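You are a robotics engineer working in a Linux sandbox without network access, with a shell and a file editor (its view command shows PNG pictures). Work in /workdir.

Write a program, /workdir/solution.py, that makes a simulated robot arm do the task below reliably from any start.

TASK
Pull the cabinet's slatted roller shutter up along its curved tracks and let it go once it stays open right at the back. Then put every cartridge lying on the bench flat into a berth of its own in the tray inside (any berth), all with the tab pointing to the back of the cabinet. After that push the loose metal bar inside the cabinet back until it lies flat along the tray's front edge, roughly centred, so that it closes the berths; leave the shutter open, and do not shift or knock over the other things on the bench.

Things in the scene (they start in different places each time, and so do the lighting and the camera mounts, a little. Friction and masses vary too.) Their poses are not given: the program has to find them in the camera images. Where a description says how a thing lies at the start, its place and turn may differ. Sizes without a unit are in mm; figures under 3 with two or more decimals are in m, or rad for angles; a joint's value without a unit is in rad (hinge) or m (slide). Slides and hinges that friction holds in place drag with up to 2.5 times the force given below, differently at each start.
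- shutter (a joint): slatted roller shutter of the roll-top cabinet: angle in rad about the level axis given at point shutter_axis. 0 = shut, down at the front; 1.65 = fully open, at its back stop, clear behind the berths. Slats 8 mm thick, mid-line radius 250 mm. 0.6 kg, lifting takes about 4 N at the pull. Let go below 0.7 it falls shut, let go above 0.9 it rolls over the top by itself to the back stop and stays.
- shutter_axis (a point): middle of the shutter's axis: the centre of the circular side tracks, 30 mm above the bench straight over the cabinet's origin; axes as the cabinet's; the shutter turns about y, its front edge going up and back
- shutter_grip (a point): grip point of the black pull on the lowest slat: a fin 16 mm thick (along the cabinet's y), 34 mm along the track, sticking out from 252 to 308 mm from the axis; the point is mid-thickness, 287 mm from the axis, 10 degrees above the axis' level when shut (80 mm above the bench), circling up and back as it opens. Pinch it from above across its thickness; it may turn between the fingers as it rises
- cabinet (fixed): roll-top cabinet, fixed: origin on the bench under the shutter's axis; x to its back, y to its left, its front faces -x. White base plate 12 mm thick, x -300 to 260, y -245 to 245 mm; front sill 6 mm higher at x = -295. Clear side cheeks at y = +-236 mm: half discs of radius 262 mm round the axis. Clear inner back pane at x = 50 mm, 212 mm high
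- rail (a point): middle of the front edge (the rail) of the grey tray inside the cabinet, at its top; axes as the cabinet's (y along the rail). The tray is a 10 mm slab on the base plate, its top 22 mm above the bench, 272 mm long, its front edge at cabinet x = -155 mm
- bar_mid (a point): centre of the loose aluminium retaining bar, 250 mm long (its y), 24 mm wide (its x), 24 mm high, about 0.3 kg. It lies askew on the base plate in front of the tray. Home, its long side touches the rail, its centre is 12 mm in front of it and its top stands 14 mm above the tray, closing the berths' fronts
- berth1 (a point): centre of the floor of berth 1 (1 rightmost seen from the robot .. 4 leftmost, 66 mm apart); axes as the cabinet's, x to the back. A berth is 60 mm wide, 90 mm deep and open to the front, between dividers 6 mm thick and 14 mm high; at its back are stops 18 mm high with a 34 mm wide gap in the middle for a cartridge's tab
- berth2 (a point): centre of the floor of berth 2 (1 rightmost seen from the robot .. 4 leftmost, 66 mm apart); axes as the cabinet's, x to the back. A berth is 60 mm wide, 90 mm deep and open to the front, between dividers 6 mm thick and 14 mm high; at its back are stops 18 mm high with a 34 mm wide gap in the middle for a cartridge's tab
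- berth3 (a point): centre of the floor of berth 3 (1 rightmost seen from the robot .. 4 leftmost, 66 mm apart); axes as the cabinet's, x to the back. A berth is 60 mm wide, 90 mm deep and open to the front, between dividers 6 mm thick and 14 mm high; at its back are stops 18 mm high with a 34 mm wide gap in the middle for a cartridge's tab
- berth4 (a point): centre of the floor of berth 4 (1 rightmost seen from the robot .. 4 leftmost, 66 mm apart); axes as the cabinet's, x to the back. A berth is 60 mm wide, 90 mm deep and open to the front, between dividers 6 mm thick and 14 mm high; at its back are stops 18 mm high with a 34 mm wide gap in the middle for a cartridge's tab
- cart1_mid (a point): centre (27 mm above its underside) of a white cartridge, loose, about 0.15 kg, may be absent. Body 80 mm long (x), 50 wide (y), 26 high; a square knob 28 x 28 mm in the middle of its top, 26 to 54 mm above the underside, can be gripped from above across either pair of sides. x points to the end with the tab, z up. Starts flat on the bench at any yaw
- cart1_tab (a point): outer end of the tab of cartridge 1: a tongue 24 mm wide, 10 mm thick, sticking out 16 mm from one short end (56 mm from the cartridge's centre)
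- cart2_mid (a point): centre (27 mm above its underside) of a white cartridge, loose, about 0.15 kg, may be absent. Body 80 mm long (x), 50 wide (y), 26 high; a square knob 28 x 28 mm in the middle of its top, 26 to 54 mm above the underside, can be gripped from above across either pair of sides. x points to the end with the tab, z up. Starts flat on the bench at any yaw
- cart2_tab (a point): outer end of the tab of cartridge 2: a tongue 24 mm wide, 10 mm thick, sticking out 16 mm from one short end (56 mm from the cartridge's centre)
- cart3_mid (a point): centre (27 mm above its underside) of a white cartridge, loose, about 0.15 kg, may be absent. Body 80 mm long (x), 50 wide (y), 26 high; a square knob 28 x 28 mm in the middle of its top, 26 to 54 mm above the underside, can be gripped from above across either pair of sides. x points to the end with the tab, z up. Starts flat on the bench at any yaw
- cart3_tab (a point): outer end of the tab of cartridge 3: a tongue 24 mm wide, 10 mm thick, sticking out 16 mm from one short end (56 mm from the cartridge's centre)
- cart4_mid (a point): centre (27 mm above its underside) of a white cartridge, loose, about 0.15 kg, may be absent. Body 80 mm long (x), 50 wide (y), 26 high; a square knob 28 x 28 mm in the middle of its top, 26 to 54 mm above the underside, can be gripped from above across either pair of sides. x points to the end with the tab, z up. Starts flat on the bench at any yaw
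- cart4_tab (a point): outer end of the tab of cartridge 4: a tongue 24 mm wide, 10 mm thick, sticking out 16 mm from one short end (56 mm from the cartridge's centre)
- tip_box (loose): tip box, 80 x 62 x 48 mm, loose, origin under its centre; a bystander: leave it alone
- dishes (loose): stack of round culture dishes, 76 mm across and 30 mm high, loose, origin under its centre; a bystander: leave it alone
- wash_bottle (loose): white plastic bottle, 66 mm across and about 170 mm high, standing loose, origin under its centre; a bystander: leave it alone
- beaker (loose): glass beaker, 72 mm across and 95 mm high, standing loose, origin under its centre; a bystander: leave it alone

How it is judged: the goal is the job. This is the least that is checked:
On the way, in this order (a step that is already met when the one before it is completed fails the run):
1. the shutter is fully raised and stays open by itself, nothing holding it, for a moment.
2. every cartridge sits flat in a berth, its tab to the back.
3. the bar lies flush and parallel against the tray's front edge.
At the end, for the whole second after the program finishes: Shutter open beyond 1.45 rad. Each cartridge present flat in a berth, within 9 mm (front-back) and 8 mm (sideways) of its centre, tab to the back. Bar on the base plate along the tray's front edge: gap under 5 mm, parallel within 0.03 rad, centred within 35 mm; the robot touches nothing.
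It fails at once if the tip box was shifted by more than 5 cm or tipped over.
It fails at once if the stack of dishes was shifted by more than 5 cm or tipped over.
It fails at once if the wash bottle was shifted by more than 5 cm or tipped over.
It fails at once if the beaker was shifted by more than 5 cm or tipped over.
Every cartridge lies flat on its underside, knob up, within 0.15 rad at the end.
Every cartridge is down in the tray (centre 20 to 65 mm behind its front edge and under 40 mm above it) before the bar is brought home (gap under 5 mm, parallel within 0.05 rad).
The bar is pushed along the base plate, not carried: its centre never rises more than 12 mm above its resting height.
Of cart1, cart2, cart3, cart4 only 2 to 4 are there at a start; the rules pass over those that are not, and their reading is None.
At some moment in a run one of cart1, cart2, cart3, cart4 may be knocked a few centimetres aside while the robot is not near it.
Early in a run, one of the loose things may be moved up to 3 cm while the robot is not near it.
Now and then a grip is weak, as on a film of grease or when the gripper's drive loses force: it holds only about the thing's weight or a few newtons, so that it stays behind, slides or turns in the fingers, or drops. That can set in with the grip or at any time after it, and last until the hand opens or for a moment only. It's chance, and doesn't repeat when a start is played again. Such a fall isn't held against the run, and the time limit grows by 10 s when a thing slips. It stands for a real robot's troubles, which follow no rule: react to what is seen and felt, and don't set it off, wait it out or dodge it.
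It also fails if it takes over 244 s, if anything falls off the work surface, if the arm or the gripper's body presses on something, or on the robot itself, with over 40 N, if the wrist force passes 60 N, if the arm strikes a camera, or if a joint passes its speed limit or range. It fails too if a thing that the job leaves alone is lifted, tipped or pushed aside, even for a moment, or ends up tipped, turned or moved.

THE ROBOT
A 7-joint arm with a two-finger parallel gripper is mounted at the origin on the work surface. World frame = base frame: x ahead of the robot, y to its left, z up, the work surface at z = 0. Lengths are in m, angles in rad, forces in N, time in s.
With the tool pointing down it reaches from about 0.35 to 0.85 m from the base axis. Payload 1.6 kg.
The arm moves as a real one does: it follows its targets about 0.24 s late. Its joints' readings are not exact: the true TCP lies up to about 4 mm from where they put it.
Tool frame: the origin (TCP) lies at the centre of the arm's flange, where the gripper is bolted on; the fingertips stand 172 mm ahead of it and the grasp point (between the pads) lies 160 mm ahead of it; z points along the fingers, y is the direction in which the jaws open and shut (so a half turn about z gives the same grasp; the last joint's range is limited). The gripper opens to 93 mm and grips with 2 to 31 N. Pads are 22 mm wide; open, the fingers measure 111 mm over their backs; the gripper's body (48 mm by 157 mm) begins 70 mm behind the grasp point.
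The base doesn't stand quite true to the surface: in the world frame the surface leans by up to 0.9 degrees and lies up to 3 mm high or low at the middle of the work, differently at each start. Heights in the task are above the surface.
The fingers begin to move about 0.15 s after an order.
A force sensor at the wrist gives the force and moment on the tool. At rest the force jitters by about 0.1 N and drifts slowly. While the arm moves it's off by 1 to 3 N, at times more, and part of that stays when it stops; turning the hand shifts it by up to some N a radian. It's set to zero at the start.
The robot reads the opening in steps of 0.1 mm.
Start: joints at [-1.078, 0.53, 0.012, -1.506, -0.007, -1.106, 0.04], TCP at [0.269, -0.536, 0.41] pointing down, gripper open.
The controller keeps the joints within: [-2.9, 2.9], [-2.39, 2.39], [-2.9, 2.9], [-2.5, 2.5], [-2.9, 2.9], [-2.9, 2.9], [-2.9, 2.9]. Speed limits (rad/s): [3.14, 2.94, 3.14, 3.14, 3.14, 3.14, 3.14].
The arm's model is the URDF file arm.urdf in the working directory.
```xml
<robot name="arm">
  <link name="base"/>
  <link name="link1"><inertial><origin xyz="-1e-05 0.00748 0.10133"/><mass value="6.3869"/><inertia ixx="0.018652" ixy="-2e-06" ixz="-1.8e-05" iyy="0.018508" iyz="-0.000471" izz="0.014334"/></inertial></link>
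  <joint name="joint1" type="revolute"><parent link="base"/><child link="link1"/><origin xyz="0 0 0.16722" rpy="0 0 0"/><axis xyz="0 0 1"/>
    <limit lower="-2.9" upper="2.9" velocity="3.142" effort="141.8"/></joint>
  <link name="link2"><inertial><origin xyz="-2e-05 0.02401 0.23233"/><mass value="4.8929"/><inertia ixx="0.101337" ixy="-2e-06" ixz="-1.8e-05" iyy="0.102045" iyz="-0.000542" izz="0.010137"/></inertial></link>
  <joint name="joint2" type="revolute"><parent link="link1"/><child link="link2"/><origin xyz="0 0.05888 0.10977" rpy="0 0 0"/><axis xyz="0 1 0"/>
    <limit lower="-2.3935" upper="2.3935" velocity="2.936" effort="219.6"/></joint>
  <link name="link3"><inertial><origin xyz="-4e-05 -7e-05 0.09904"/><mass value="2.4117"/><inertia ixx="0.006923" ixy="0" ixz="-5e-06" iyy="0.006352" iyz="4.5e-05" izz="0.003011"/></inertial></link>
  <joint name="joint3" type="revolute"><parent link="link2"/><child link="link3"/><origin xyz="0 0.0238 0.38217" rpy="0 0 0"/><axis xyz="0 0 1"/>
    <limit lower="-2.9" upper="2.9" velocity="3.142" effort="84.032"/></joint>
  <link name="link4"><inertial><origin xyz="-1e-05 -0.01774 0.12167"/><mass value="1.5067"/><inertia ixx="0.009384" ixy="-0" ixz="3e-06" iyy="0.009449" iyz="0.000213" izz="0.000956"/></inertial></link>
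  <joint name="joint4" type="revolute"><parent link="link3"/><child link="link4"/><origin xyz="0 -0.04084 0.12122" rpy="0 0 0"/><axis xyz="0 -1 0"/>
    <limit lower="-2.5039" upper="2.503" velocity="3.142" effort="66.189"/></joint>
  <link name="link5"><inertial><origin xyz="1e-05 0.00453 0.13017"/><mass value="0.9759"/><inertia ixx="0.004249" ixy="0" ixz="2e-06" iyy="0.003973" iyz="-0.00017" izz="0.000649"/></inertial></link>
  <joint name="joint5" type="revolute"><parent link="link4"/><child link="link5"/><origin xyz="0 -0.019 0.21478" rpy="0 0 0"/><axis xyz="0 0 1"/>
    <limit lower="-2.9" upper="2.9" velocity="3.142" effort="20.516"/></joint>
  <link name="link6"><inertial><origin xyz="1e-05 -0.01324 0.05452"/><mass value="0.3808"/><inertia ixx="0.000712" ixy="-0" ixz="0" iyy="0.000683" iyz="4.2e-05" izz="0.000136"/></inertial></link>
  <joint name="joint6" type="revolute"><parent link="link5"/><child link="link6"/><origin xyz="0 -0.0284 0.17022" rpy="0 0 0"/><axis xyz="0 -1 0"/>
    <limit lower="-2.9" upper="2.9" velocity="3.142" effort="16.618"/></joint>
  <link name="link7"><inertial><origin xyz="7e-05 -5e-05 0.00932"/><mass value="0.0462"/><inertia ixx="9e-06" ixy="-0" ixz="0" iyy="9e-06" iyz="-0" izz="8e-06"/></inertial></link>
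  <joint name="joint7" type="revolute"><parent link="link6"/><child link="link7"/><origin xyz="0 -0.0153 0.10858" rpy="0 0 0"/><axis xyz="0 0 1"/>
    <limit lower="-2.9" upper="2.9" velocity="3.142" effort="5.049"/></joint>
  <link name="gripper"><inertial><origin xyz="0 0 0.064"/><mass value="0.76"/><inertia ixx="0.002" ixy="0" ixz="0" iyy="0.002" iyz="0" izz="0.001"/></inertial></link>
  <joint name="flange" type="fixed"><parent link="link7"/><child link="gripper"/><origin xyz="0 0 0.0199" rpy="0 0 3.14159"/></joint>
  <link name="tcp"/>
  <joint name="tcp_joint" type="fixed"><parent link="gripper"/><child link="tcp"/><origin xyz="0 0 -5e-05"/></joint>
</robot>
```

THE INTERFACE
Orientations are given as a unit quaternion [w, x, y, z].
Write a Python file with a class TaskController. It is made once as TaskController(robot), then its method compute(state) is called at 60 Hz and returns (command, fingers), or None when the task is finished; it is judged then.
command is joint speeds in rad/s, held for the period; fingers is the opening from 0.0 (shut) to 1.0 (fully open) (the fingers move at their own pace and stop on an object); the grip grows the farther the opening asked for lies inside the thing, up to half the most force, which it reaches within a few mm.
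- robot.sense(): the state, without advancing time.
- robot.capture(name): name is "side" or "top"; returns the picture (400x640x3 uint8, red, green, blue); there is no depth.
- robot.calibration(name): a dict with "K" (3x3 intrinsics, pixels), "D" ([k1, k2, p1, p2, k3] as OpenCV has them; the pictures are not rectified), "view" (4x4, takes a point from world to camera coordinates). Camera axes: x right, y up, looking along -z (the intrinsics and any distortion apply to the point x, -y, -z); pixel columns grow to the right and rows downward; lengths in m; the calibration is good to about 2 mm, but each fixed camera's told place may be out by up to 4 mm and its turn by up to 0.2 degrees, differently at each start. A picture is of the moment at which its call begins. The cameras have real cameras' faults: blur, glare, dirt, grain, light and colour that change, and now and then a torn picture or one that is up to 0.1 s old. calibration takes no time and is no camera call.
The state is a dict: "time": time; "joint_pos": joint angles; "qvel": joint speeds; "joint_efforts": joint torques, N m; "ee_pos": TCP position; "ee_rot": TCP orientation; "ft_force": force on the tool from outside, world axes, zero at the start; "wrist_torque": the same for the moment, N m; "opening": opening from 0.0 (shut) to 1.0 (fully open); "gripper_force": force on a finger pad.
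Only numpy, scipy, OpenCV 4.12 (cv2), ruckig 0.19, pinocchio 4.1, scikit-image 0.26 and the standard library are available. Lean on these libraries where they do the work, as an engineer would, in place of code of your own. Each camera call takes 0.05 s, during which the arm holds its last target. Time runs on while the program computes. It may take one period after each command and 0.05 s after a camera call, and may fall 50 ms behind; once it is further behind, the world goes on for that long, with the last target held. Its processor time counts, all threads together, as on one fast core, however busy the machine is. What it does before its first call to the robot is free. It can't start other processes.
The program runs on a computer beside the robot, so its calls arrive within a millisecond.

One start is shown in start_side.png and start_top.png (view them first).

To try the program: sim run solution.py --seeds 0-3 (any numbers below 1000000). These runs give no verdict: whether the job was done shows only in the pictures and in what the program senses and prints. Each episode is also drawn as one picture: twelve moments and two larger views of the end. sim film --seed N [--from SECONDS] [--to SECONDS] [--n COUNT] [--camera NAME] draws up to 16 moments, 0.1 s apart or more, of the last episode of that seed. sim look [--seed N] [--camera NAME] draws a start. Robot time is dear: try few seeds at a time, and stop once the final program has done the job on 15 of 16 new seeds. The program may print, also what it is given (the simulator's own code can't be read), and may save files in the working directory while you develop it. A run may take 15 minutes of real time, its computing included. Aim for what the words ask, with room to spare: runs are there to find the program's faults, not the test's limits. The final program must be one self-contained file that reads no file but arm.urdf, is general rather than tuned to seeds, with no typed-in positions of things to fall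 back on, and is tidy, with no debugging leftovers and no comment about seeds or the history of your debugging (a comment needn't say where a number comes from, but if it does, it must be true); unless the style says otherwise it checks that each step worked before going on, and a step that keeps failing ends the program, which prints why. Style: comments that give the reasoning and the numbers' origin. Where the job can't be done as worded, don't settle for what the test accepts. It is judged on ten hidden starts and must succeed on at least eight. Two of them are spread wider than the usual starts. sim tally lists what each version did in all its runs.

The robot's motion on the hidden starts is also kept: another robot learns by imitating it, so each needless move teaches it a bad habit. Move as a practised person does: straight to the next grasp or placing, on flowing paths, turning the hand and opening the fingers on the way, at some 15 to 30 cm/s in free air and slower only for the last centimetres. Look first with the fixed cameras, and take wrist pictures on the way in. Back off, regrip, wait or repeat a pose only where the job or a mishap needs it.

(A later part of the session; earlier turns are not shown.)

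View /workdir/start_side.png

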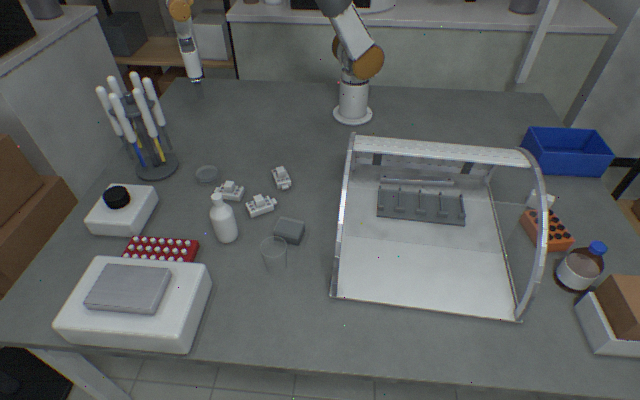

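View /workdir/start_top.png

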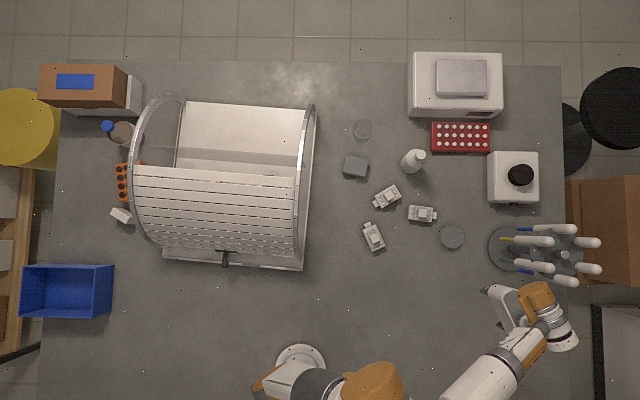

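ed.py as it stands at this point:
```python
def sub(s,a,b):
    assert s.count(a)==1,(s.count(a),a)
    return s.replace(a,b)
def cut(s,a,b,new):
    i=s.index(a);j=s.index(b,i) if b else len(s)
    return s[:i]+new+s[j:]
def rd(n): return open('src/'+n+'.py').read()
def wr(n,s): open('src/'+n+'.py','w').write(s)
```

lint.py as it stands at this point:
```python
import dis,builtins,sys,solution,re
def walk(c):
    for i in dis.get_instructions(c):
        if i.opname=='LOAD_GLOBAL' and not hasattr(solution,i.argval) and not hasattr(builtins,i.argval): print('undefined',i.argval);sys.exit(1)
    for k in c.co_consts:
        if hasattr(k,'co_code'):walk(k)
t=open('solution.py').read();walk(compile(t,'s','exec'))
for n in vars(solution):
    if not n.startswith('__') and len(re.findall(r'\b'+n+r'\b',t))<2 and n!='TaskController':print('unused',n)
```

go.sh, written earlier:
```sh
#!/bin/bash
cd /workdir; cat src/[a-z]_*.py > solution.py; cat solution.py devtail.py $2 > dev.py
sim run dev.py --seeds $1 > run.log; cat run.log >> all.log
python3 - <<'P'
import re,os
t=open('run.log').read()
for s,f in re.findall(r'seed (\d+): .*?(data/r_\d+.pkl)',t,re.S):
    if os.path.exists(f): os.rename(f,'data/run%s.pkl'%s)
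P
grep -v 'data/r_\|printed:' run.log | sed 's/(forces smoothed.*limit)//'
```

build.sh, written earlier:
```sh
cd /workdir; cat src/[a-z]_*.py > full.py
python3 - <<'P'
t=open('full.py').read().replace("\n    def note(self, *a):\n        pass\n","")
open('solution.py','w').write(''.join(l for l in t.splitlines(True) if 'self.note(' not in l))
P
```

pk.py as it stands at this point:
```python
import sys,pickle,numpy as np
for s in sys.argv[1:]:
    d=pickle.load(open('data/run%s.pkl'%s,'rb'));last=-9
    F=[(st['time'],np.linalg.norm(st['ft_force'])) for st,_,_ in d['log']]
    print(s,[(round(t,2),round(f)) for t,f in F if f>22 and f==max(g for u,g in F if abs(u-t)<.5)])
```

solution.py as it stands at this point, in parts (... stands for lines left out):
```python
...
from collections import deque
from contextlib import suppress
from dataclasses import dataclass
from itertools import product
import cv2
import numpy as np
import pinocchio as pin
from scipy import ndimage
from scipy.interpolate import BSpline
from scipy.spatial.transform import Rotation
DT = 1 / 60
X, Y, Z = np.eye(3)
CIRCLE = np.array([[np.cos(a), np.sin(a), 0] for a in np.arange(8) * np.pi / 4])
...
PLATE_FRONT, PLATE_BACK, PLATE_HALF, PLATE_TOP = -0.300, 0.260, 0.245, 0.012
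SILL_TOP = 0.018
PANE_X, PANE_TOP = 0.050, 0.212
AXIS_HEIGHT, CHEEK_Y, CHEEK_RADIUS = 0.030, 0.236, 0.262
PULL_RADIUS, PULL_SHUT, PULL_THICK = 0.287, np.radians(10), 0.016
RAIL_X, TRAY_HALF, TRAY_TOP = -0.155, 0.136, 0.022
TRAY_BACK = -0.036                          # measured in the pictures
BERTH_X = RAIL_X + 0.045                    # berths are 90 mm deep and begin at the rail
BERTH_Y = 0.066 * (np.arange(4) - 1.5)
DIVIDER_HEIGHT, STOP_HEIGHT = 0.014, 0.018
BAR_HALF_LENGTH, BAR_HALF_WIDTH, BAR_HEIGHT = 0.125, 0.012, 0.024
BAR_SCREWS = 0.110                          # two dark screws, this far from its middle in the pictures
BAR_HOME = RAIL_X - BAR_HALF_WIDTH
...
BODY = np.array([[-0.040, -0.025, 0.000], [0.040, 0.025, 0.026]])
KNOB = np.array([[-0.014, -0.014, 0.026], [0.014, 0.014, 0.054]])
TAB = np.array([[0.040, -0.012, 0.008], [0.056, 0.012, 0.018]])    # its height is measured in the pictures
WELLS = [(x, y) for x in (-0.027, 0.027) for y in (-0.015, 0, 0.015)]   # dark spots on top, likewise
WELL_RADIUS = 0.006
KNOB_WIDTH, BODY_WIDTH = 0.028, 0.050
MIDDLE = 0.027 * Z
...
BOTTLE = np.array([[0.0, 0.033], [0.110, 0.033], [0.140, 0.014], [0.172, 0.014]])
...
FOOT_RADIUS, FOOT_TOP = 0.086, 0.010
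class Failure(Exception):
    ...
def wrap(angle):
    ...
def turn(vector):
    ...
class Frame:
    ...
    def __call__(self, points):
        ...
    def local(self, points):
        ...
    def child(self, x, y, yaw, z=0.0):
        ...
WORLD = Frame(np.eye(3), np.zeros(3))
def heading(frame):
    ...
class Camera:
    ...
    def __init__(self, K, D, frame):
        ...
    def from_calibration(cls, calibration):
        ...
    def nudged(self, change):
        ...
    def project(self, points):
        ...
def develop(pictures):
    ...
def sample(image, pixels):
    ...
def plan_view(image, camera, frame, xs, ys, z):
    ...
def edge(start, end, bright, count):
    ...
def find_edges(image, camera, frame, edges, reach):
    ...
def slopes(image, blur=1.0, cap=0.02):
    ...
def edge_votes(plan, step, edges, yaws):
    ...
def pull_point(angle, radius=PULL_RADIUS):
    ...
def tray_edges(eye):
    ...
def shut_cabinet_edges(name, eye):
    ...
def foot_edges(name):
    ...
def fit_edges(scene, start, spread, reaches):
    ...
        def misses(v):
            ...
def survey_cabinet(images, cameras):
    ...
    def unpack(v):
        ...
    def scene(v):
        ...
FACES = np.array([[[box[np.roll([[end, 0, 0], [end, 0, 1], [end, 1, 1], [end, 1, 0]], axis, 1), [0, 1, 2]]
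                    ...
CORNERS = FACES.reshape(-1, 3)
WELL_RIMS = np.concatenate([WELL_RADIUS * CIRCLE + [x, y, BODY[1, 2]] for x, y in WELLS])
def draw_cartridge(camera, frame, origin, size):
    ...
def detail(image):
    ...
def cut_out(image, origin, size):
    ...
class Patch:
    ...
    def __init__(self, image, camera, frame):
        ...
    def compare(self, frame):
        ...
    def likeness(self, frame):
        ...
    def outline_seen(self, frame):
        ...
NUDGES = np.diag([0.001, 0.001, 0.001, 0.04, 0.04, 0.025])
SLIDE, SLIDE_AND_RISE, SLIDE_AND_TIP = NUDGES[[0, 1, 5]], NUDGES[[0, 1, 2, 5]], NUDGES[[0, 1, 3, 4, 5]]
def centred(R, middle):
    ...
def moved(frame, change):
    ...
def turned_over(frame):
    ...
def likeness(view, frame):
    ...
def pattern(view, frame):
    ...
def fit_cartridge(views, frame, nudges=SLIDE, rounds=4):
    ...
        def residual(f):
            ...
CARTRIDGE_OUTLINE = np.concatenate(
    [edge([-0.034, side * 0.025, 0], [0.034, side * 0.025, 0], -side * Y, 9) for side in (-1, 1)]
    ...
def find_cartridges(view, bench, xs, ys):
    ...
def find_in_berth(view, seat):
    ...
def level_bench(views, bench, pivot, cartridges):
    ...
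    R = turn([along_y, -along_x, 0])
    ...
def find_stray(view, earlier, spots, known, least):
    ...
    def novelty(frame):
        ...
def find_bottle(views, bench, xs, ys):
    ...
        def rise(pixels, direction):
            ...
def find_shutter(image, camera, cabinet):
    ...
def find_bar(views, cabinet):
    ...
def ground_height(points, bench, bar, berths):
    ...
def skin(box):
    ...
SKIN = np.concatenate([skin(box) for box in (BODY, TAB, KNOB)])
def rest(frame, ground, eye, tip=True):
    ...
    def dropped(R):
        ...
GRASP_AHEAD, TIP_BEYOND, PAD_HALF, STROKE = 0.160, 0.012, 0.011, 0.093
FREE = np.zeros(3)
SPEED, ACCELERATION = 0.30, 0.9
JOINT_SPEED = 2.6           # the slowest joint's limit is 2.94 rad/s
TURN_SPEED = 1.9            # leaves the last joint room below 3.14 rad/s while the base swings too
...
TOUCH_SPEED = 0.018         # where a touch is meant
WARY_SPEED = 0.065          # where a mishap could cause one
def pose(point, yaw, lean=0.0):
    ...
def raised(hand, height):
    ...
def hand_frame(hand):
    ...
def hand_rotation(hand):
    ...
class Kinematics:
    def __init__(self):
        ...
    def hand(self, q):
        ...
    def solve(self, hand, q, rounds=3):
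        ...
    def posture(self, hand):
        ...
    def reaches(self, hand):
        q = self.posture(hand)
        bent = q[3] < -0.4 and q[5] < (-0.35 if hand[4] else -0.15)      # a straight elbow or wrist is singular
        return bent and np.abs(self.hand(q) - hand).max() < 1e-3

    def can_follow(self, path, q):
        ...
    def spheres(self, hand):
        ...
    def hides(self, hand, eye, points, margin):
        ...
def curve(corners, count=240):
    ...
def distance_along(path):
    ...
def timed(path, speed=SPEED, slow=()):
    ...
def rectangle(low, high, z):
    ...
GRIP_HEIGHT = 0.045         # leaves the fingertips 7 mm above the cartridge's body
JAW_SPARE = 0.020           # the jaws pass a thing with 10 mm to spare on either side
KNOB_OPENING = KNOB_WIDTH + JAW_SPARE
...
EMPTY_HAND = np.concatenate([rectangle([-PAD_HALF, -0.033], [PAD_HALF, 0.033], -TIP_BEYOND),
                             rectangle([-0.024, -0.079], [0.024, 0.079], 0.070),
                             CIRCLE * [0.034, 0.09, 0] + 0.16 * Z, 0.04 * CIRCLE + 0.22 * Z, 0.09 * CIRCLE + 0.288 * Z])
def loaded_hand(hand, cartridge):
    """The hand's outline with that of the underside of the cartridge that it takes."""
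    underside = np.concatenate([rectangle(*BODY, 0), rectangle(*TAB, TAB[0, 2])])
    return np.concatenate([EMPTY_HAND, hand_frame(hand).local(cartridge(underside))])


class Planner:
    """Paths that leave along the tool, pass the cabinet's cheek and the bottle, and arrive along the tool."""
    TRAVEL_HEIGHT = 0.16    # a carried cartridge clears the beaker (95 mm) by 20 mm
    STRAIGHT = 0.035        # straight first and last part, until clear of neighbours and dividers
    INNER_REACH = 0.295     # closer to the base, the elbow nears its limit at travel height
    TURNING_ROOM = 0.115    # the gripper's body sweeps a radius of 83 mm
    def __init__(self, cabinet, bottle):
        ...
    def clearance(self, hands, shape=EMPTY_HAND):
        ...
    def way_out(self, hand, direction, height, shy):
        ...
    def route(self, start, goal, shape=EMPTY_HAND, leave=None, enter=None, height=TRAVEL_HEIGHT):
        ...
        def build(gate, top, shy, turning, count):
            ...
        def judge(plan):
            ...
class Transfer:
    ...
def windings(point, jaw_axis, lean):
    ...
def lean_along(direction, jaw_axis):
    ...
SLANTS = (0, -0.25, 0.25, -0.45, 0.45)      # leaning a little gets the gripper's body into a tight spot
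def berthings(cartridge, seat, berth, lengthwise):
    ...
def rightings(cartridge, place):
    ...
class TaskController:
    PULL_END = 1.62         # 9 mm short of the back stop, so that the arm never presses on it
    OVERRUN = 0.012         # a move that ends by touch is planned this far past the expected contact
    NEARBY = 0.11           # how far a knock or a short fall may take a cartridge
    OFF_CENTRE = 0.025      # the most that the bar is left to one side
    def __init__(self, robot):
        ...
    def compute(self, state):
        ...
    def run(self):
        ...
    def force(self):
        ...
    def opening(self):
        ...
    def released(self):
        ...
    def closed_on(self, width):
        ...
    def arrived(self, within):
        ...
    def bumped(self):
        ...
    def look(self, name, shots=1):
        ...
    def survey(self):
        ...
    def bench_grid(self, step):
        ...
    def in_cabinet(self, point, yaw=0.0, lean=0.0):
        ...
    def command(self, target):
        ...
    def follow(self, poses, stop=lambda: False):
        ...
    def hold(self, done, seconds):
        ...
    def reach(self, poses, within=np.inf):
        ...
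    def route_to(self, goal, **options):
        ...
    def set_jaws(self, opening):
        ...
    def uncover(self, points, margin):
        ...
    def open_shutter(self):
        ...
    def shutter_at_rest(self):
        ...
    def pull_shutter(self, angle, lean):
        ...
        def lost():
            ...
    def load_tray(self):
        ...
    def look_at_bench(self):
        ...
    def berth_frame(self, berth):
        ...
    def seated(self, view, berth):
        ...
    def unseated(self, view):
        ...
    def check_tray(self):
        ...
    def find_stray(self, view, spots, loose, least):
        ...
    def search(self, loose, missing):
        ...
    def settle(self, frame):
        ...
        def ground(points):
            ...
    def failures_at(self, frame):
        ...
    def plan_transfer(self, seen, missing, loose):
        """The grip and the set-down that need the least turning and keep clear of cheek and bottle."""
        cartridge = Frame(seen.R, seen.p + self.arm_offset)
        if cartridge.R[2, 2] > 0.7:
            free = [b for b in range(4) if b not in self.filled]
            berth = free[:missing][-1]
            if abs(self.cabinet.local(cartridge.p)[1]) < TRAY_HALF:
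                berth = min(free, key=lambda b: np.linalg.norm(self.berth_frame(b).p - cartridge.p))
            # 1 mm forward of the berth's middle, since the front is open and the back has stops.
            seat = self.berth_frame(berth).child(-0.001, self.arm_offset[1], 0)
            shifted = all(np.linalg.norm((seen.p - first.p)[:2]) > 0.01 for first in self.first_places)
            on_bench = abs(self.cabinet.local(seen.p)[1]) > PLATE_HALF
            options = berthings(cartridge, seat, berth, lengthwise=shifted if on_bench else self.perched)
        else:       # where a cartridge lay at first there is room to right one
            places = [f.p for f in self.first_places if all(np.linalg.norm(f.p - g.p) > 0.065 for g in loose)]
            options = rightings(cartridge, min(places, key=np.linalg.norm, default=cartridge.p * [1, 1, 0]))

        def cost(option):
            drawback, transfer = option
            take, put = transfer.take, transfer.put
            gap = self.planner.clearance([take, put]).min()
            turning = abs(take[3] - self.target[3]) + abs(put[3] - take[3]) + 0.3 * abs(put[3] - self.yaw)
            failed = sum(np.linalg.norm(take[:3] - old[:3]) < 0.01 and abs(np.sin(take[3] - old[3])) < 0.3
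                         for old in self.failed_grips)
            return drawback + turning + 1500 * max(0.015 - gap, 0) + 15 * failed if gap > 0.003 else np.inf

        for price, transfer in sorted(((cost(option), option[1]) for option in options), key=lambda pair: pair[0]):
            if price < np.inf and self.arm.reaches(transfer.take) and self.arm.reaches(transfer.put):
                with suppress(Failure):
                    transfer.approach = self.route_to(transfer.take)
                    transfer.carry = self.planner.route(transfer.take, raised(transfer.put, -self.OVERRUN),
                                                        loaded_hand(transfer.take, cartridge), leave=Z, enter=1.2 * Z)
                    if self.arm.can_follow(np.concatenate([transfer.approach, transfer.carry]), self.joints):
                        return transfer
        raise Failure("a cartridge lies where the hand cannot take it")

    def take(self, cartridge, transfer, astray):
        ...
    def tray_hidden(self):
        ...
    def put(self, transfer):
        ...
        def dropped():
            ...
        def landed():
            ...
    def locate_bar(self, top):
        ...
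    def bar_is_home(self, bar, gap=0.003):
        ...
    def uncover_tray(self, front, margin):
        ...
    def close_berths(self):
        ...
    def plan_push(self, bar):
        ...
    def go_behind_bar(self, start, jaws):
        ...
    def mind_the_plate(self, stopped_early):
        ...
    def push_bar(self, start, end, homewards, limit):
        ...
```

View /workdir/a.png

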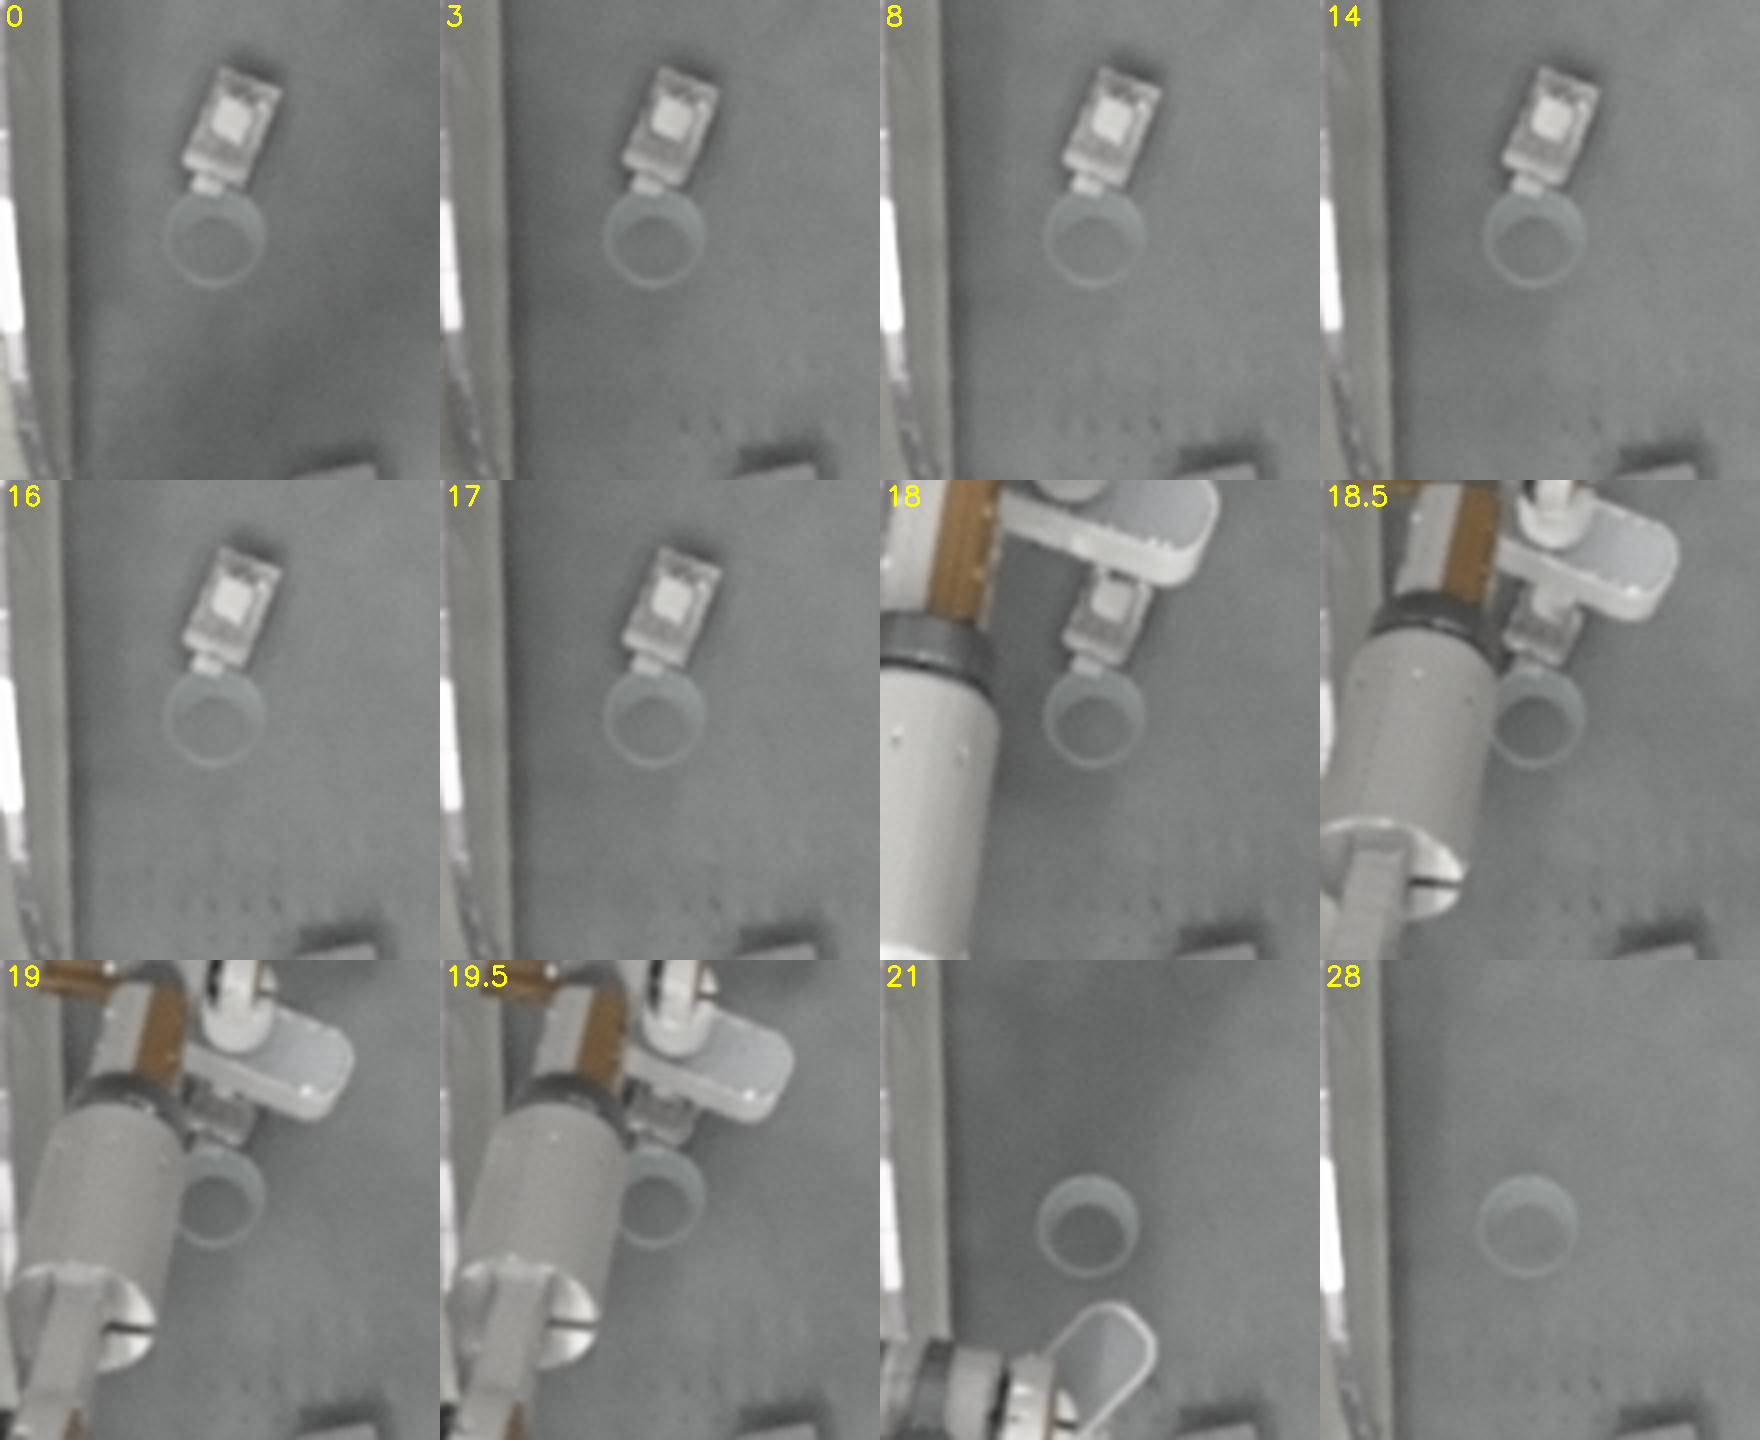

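```bash
cd /workdir && cat > sweep.py <<'P'
import sys,pickle
from solution import *
k=Kinematics()
for s in sys.argv[1:]:
    d=pickle.load(open('data/run%s.pkl'%s,'rb'));F=Frame(*d['cab']);L=d['log'];H=np.array([k.hand(l[0]['joint_pos']) for l in L]);J=[l[2] for l in L]
    for i in range(1,len(L)):
        if J[i]==0<J[i-1] and abs(F.local(H[i,:3])[1])>.25:
            g=L[i][1];z=H[:,2]-g[2]
            j=i+np.argmax(z[i:]>.097);a=i-np.argmax(z[i::-1]>.097-.033)
            e=j+np.argmax(abs(F.local(H[j:,:3])[:,1])<.2)
            print(s,'out: side %.0f mm turn %.0f mm; lowest later %.0f; in: side %.0f'%(np.linalg.norm(H[j,:2]-g[:2])*1e3,abs(H[j,3]-g[3])*56,z[j+12:e].min()*1e3 if e>j+12 else -1,np.linalg.norm(H[a,:2]-g[:2])*1e3))
P
python3 sweep.py 3002 1015 2005; python3 - <<'P'
from ed import *
s=rd('f_job')
s=sub(s,'''            on_bench = abs(self.cabinet.local(seen.p)[1]) > PLATE_HALF
''','')
s=sub(s,'''        cartridge = Frame(seen.R, seen.p + self.arm_offset)
''','''        cartridge = Frame(seen.R, seen.p + self.arm_offset)
        on_bench = abs(self.cabinet.local(seen.p)[1]) > PLATE_HALF
''')
s=sub(s,'''loaded_hand(transfer.take, cartridge), leave=Z, enter=1.2 * Z)''','''loaded_hand(transfer.take, cartridge),
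                                                        leave=Planner.CLIMB if on_bench else Z, enter=1.2 * Z)''')
wr('f_job',s)
s=rd('e_motion')
s=sub(s,'''    INNER_REACH =''','''    CLIMB = 2.4 * Z         # way out for a load that the beaker may stand beside: 84 mm straight up
    INNER_REACH =''')
wr('e_motion',s)
P
./go.sh 4010,111 | grep 'seed.*ran\|peaks\|The \|A c\|Done\|Stop\|Error'; python3 sweep.py 4010 111; sim tally | tail -1; cat t_plan.py
```

```text
3002 out: side 50 mm turn 3 mm; lowest later 114; in: side 6
3002 out: side 50 mm turn 1 mm; lowest later 114; in: side 11
3002 out: side 54 mm turn 4 mm; lowest later 113; in: side 7
1015 out: side 38 mm turn 3 mm; lowest later 114; in: side 2
1015 out: side 38 mm turn 0 mm; lowest later 114; in: side 5
1015 out: side 51 mm turn 0 mm; lowest later 114; in: side 11
1015 out: side 32 mm turn 2 mm; lowest later 128; in: side 1
2005 out: side 27 mm turn 0 mm; lowest later 116; in: side 5
2005 out: side 19 mm turn 0 mm; lowest later 115; in: side 5
2005 out: side 34 mm turn 1 mm; lowest later 115; in: side 7
seed 4010: ran (30.16 s, 0.49 s of it while the program computed)
  peaks : {'wrist_N': 19.04, 'joint_speed': 0.51}
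    Done: 2 cartridges are berthed, the bar is home and the shutter is open.
seed 111: ran (37.12 s, 0.28 s of it while the program computed)
  peaks : {'wrist_N': 20.27, 'joint_speed': 0.74}
    Done: 3 cartridges are berthed, the bar is home and the shutter is open.
4010 out: side 9 mm turn 0 mm; lowest later 116; in: side 4
4010 out: side 8 mm turn 0 mm; lowest later 124; in: side 2
111 out: side 4 mm turn 0 mm; lowest later 117; in: side 2
111 out: side 6 mm turn 0 mm; lowest later 117; in: side 10
111 out: side 12 mm turn 0 mm; lowest later 116; in: side 14
The program as it stands hasn't run.
from solution import *
import time
np.set_printoptions(precision=3,suppress=True,linewidth=200)
rng=np.random.default_rng(0);R=[]
for n in range(250):
    c=TaskController(None);U=rng.uniform
    c.yaw=U(-.15,.15);c.cabinet=WORLD.child(U(.57,.74),U(.08,.3),c.yaw);c.bench=WORLD
    c.planner=P=Planner(c.cabinet,np.array([U(.66,.78),U(-.41,-.29),0]));P.shutter_open=True
    while 1:
        f=WORLD.child(U(.3,.72),U(-.52,0),U(-np.pi,np.pi))
        if c.cabinet.local(f.p)[1]<-.3 and np.linalg.norm(f.p-P.bottle)>.09 and np.hypot(*f.p[:2])<.79:break
    b=rng.integers(4);c.target=c.in_cabinet([BERTH_X,BERTH_Y[min(b+1,3)],.065],rng.choice([0,np.pi]))
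    if not c.arm.reaches(c.target): c.target[3]=c.yaw
    try:
        t=time.process_time();T=c.plan_transfer(f,b+1,[f]);p1=P.route(c.target,T.take);p2=P.route(T.take,T.put,loaded_hand(T.take,f));t=time.process_time()-t
    except Failure as e: print(n,e,c.cabinet.p,c.cabinet.local(f.p),np.linalg.norm(f.p-P.bottle));continue
    q=c.arm.posture(c.target);err=0;vm=0;q4=0
    a,b=timed(p1,creep=0,touch=.04),timed(p2,creep=.003)
    for h in np.r_[a,b]:
        q2=c.arm.solve(h,q);vm=max(vm,abs(q2-q).max()*60);q=q2;err=max(err,abs(c.arm.hand(q)-h)[:3].max());q4=min(q4,q[3])
    R.append([P.clearance(p1).min(),P.clearance(p2,loaded_hand(T.take,f)).min(),err,vm,q4,p2[:,2].max(),len(a)/60,len(b)/60,t,abs(np.sin(T.put[3]-c.yaw))])
print('gap1 gap2 err vmax q4 zmax t1 t2 cpu cross');print(np.percentile(R,[0,5,50,80,95,100],axis=0))
```

```bash
cd /workdir && sim tally | tail -2; sed -i 's/p1=P.route(c.target,T.take);p2=P.route(T.take,T.put,loaded_hand(T.take,f))/p1,p2=T.approach,T.carry/;s/timed(p1,creep=0,touch=.04),timed(p2,creep=.003)/timed(p1),timed(p2)/;s/^    try:/    c.first_places=[f];c.joints=c.arm.posture(c.target);c.leave=None\n    try:/' t_plan.py; bash build.sh; python3 t_plan.py; python3 lint.py; grep -n 'note\|seed' solution.py; awk 'length>120' solution.py; md5sum solution.py
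```

```text
version 30, dev.py: 2 runs, on seeds 111,4010; peak wrist force 20 N, highest fall 0 mm, largest shift of a thing to be left alone 2 mm
The program as it stands hasn't run.
0 a cartridge lies where the hand cannot take it [0.616 0.089 0.   ] [-0.031 -0.517  0.   ] 0.1288323508416803
28 a cartridge lies where the hand cannot take it [0.665 0.129 0.   ] [-0.16  -0.599  0.   ] 0.18521402891613034
90 a cartridge lies where the hand cannot take it [0.677 0.13  0.   ] [-0.139 -0.457  0.   ] 0.1302118245271306
gap1 gap2 err vmax q4 zmax t1 t2 cpu cross
[[ 0.011  0.005  0.     0.771 -2.456  0.162  2.517  2.533  0.042  0.   ]
 [ 0.02   0.019  0.     0.849 -2.392  0.17   2.738  2.905  0.045  0.   ]
 [ 0.03   0.024  0.     1.339 -2.306  0.17   3.383  3.533  0.071  0.   ]
 [ 0.035  0.027  0.     1.725 -2.212  0.2    3.683  3.883  0.081  0.   ]
 [ 0.039  0.033  0.     2.141 -2.108  0.28   3.962  4.167  0.105  1.   ]
 [ 0.041  0.04   0.     2.401 -1.808  0.36   4.85   4.5    0.161  1.   ]]
9a26b7550f2acdfb5b97bad176b4d008  solution.py
```

```bash
cd /workdir && grep 'loose' run.log | cut -c1-200; sed 's/except Failure as e: print(n,e,/except Failure as e: dbg(c,f,b);print(n,e,/' t_plan.py > x2.py; sed -i '3a def dbg(c,f,b):\n    print("start",c.target,c.joints,f.p,heading(f))\n    for d,t in berthings(f,c.berth_frame(b),b,False):\n        if d>5: continue\n        r=[d,t.take[3],t.put[3],*c.planner.clearance([t.take,t.put]),c.arm.reaches(t.take),c.arm.reaches(t.put)]\n        try:\n            a=c.route_to(t.take);r.append(c.arm.can_follow(a,c.joints));p=c.planner.route(t.take,t.put,loaded_hand(t.take,f),leave=Planner.CLIMB);r.append(c.arm.can_follow(p,c.arm.posture(t.take)))\n        except Failure: r.append(-1)\n        print(np.array(r,float))' x2.py; sed -i 's/range(250)/range(91)/' x2.py; python3 x2.py
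```

```text
    7.1 loose [array([ 503.96, -410.33,   -2.05,    0.52]), array([ 693.02, -112.32,   -0.61,    2.77])] bottle [ 680.02 -338.     -0.92] off [-0.   -0.72 -0.  ]
    15.8 loose [array([ 693.07, -112.59,   -0.61,    2.76])] bottle [ 680.02 -338.     -0.92] off [-0.   -0.72 -0.  ]
    24.2 loose [] bottle [ 680.02 -335.     -0.92] off [-0.   -0.72 -0.  ]
    6.9 loose [array([ 462.25, -143.58,    0.65,    0.2 ]), array([ 474.02, -269.2 ,    0.88,    3.08]), array([ 593.94, -395.56,    0.65,   -2.7 ])] bottle [ 695.01 -354.98    0.12] off [-0.   -1.15 
    14.3 loose [array([ 460.59, -330.3 ,    1.08,    2.85]), array([ 593.63, -395.51,    0.65,   -2.7 ])] bottle [ 695.01 -354.98    0.12] off [-0.   -1.15 -0.  ]
    22.5 loose [array([ 593.45, -395.66,    0.65,   -2.7 ])] bottle [ 695.01 -354.98    0.12] off [-0.   -1.15 -0.  ]
    31.4 loose [] bottle [ 695.01 -354.98    0.12] off [-0.   -1.15 -0.  ]
start [0.507 0.052 0.065 3.183 0.   ] [-0.051  0.612  0.265 -2.006 -0.288 -0.558 -2.769] [ 0.606 -0.429  0.   ] 2.281920468786123
[ 0.    -0.86  -3.101  0.018  0.039  1.     1.     0.     0.   ]
[ 0.    -0.86   3.183  0.018  0.039  1.     1.     0.     0.   ]
[0.    2.282 0.041 0.018 0.039 1.    1.    0.    1.   ]
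[ 4.    -2.43   1.612  0.064  0.04   1.     1.     0.     1.   ]
[ 4.     0.711 -1.53   0.064  0.04   1.     1.     0.     1.   ]
0 a cartridge lies where the hand cannot take it [0.616 0.089 0.   ] [-0.031 -0.517  0.   ] 0.1288323508416803
start [0.558 0.087 0.065 3.228 0.   ] [ 0.01   0.678  0.262 -1.846 -0.271 -0.652 -2.795] [ 0.557 -0.482  0.   ] -1.5933782892473556
[ 0.     1.548 -3.055  0.074  0.039  1.     0.     0.     0.   ]
[0.    1.548 3.228 0.074 0.039 1.    1.    0.    0.   ]
[ 0.    -1.593  0.087  0.074  0.039  1.     1.     0.     1.   ]
[ 4.    -0.023  1.658  0.115  0.04   1.     1.     0.     1.   ]
[ 4.    -3.164 -1.484  0.115  0.04   1.     1.     0.     1.   ]
28 a cartridge lies where the hand cannot take it [0.665 0.129 0.   ] [-0.16  -0.599  0.   ] 0.18521402891613034
start [0.572 0.082 0.065 3.274 0.   ] [-0.019  0.693  0.29  -1.813 -0.296 -0.678 -2.834] [ 0.599 -0.342  0.   ] 0.9761000669272661
[ 0.    -2.165 -3.01   0.039  0.039  1.     1.     0.     0.   ]
[ 0.    -2.165  3.274  0.039  0.039  1.     0.     0.     0.   ]
[0.    0.976 0.132 0.039 0.039 1.    1.    0.    1.   ]
[ 4.    -3.736  1.703  0.04   0.04   0.     1.     0.     0.   ]
[4.    2.547 1.703 0.04  0.04  1.    1.    0.    0.   ]
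[ 4.    -0.595 -1.439  0.04   0.04   1.     1.     0.     1.   ]
90 a cartridge lies where the hand cannot take it [0.677 0.13  0.   ] [-0.139 -0.457  0.   ] 0.1302118245271306
gap1 gap2 err vmax q4 zmax t1 t2 cpu cross
[[ 0.011  0.011  0.     0.775 -2.456  0.162  2.733  2.533  0.043  0.   ]
 [ 0.02   0.019  0.     0.82  -2.394  0.17   2.856  2.922  0.045  0.   ]
 [ 0.03   0.024  0.     1.346 -2.286  0.17   3.375  3.55   0.05   0.   ]
 [ 0.033  0.028  0.     1.746 -2.199  0.2    3.713  3.91   0.071  0.   ]
 [ 0.039  0.032  0.     2.107 -2.107  0.24   3.978  4.188  0.086  0.65 ]
 [ 0.039  0.034  0.     2.401 -1.988  0.36   4.55   4.5    0.121  1.   ]]
```

```bash
cd /workdir && cat > t_chain.py <<'P'
from solution import *
rng=np.random.default_rng(1);U=rng.uniform;bad=0;tw=[]
for n in range(300):
    c=TaskController(None)
    c.yaw=U(-.15,.15);c.cabinet=WORLD.child(U(.59,.74),U(.07,.22),c.yaw);c.bench=WORLD
    c.planner=P=Planner(c.cabinet,np.array([U(.66,.78),U(-.41,-.29),0]));P.shutter_open=True
    c.target=c.in_cabinet([BERTH_X,0,.065]);c.joints=c.arm.posture(c.target);c.leave=None
    for b in (3,2,1,0)[rng.integers(3):]:
        while 1:
            f=WORLD.child(U(.3,.72),U(-.52,0),U(-np.pi,np.pi))
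            if c.cabinet.local(f.p)[1]<-.3 and np.linalg.norm(f.p-P.bottle)>.09 and np.hypot(*f.p[:2])<.79:break
        c.first_places=[f]
        try:T=c.plan_transfer(f,b+1,[f])
        except Failure as e: print(n,b,e,c.target.round(2));bad+=1;break
        c.target=T.put;c.joints=c.arm.posture(T.put);tw.append(abs(T.put[3]-np.arctan2(T.put[1],T.put[0])))
    else:
        s,e,_=c.plan_push((-.212,U(-.02,.02),U(-.15,.15)))
        if not c.arm.can_follow(c.route_to(s,height=.135),c.joints): print(n,'bar',c.target.round(2),s.round(2));bad+=1
print(bad,np.percentile(tw,[90,99,100]))
P
python3 t_chain.py
```

```text
3 bar [ 0.52 -0.03  0.07 -1.58  0.  ] [ 0.38  0.07  0.04 -3.12  0.  ]
14 bar [ 0.5  -0.03  0.07 -3.04  0.  ] [ 0.35  0.08  0.04 -3.01  0.  ]
17 bar [ 0.49 -0.02  0.07 -1.55  0.  ] [ 0.35  0.07  0.04 -3.1   0.  ]
27 bar [ 0.57 -0.02  0.07 -3.04  0.  ] [ 0.42  0.08  0.04 -3.    0.  ]
55 bar [ 0.58 -0.01  0.07 -3.02  0.  ] [ 0.44  0.05  0.04 -2.98  0.  ]
119 bar [ 0.52 -0.01  0.07 -3.02  0.  ] [ 0.37  0.08  0.04 -2.95  0.  ]
152 bar [ 0.49 -0.02  0.07 -1.61  0.  ] [ 0.36  0.06  0.04 -3.11  0.  ]
206 bar [ 0.49  0.01  0.07 -1.51  0.  ] [ 0.35  0.09  0.04 -2.93  0.  ]
210 2 a cartridge lies where the hand cannot take it [0.49 0.18 0.06 0.04 0.  ]
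224 bar [ 0.49 -0.04  0.07 -3.02  0.  ] [ 0.35  0.04  0.04 -3.04  0.  ]
238 0 a cartridge lies where the hand cannot take it [0.58 0.09 0.07 3.24 0.  ]
286 bar [ 0.51 -0.01  0.07 -3.01  0.  ] [ 0.36  0.06  0.04 -3.14  0.  ]
12 [2.89554902 3.05437267 3.11092457]
```

```bash
cd /workdir && python3 - <<'P'
from ed import *
s=rd('e_motion')
s=sub(s,'''        return bent and np''','''        slack = abs(q[6]) < self.limit[6] - 0.1         # the base swings a little before the hand unwinds
        return bent and slack and np''')
wr('e_motion',s)
P
bash build.sh; sed -i 's/print(n,b,e,c.target.round(2))/print(n,b,e,c.target.round(2),c.cabinet.local(f.p),np.linalg.norm(f.p-P.bottle))/;s/tw.append(.*/tw.append(abs(np.sin(T.put[3]-c.yaw)))/;s/np.percentile(tw,\[90,99,100\])/np.mean(tw)/' t_chain.py; python3 t_chain.py
```

```text
60 2 a cartridge lies where the hand cannot take it [0.59 0.16 0.07 3.22 0.  ] [-0.12048603 -0.38864157  0.        ] 0.09730173019587127
1 0.09726775956284156
```

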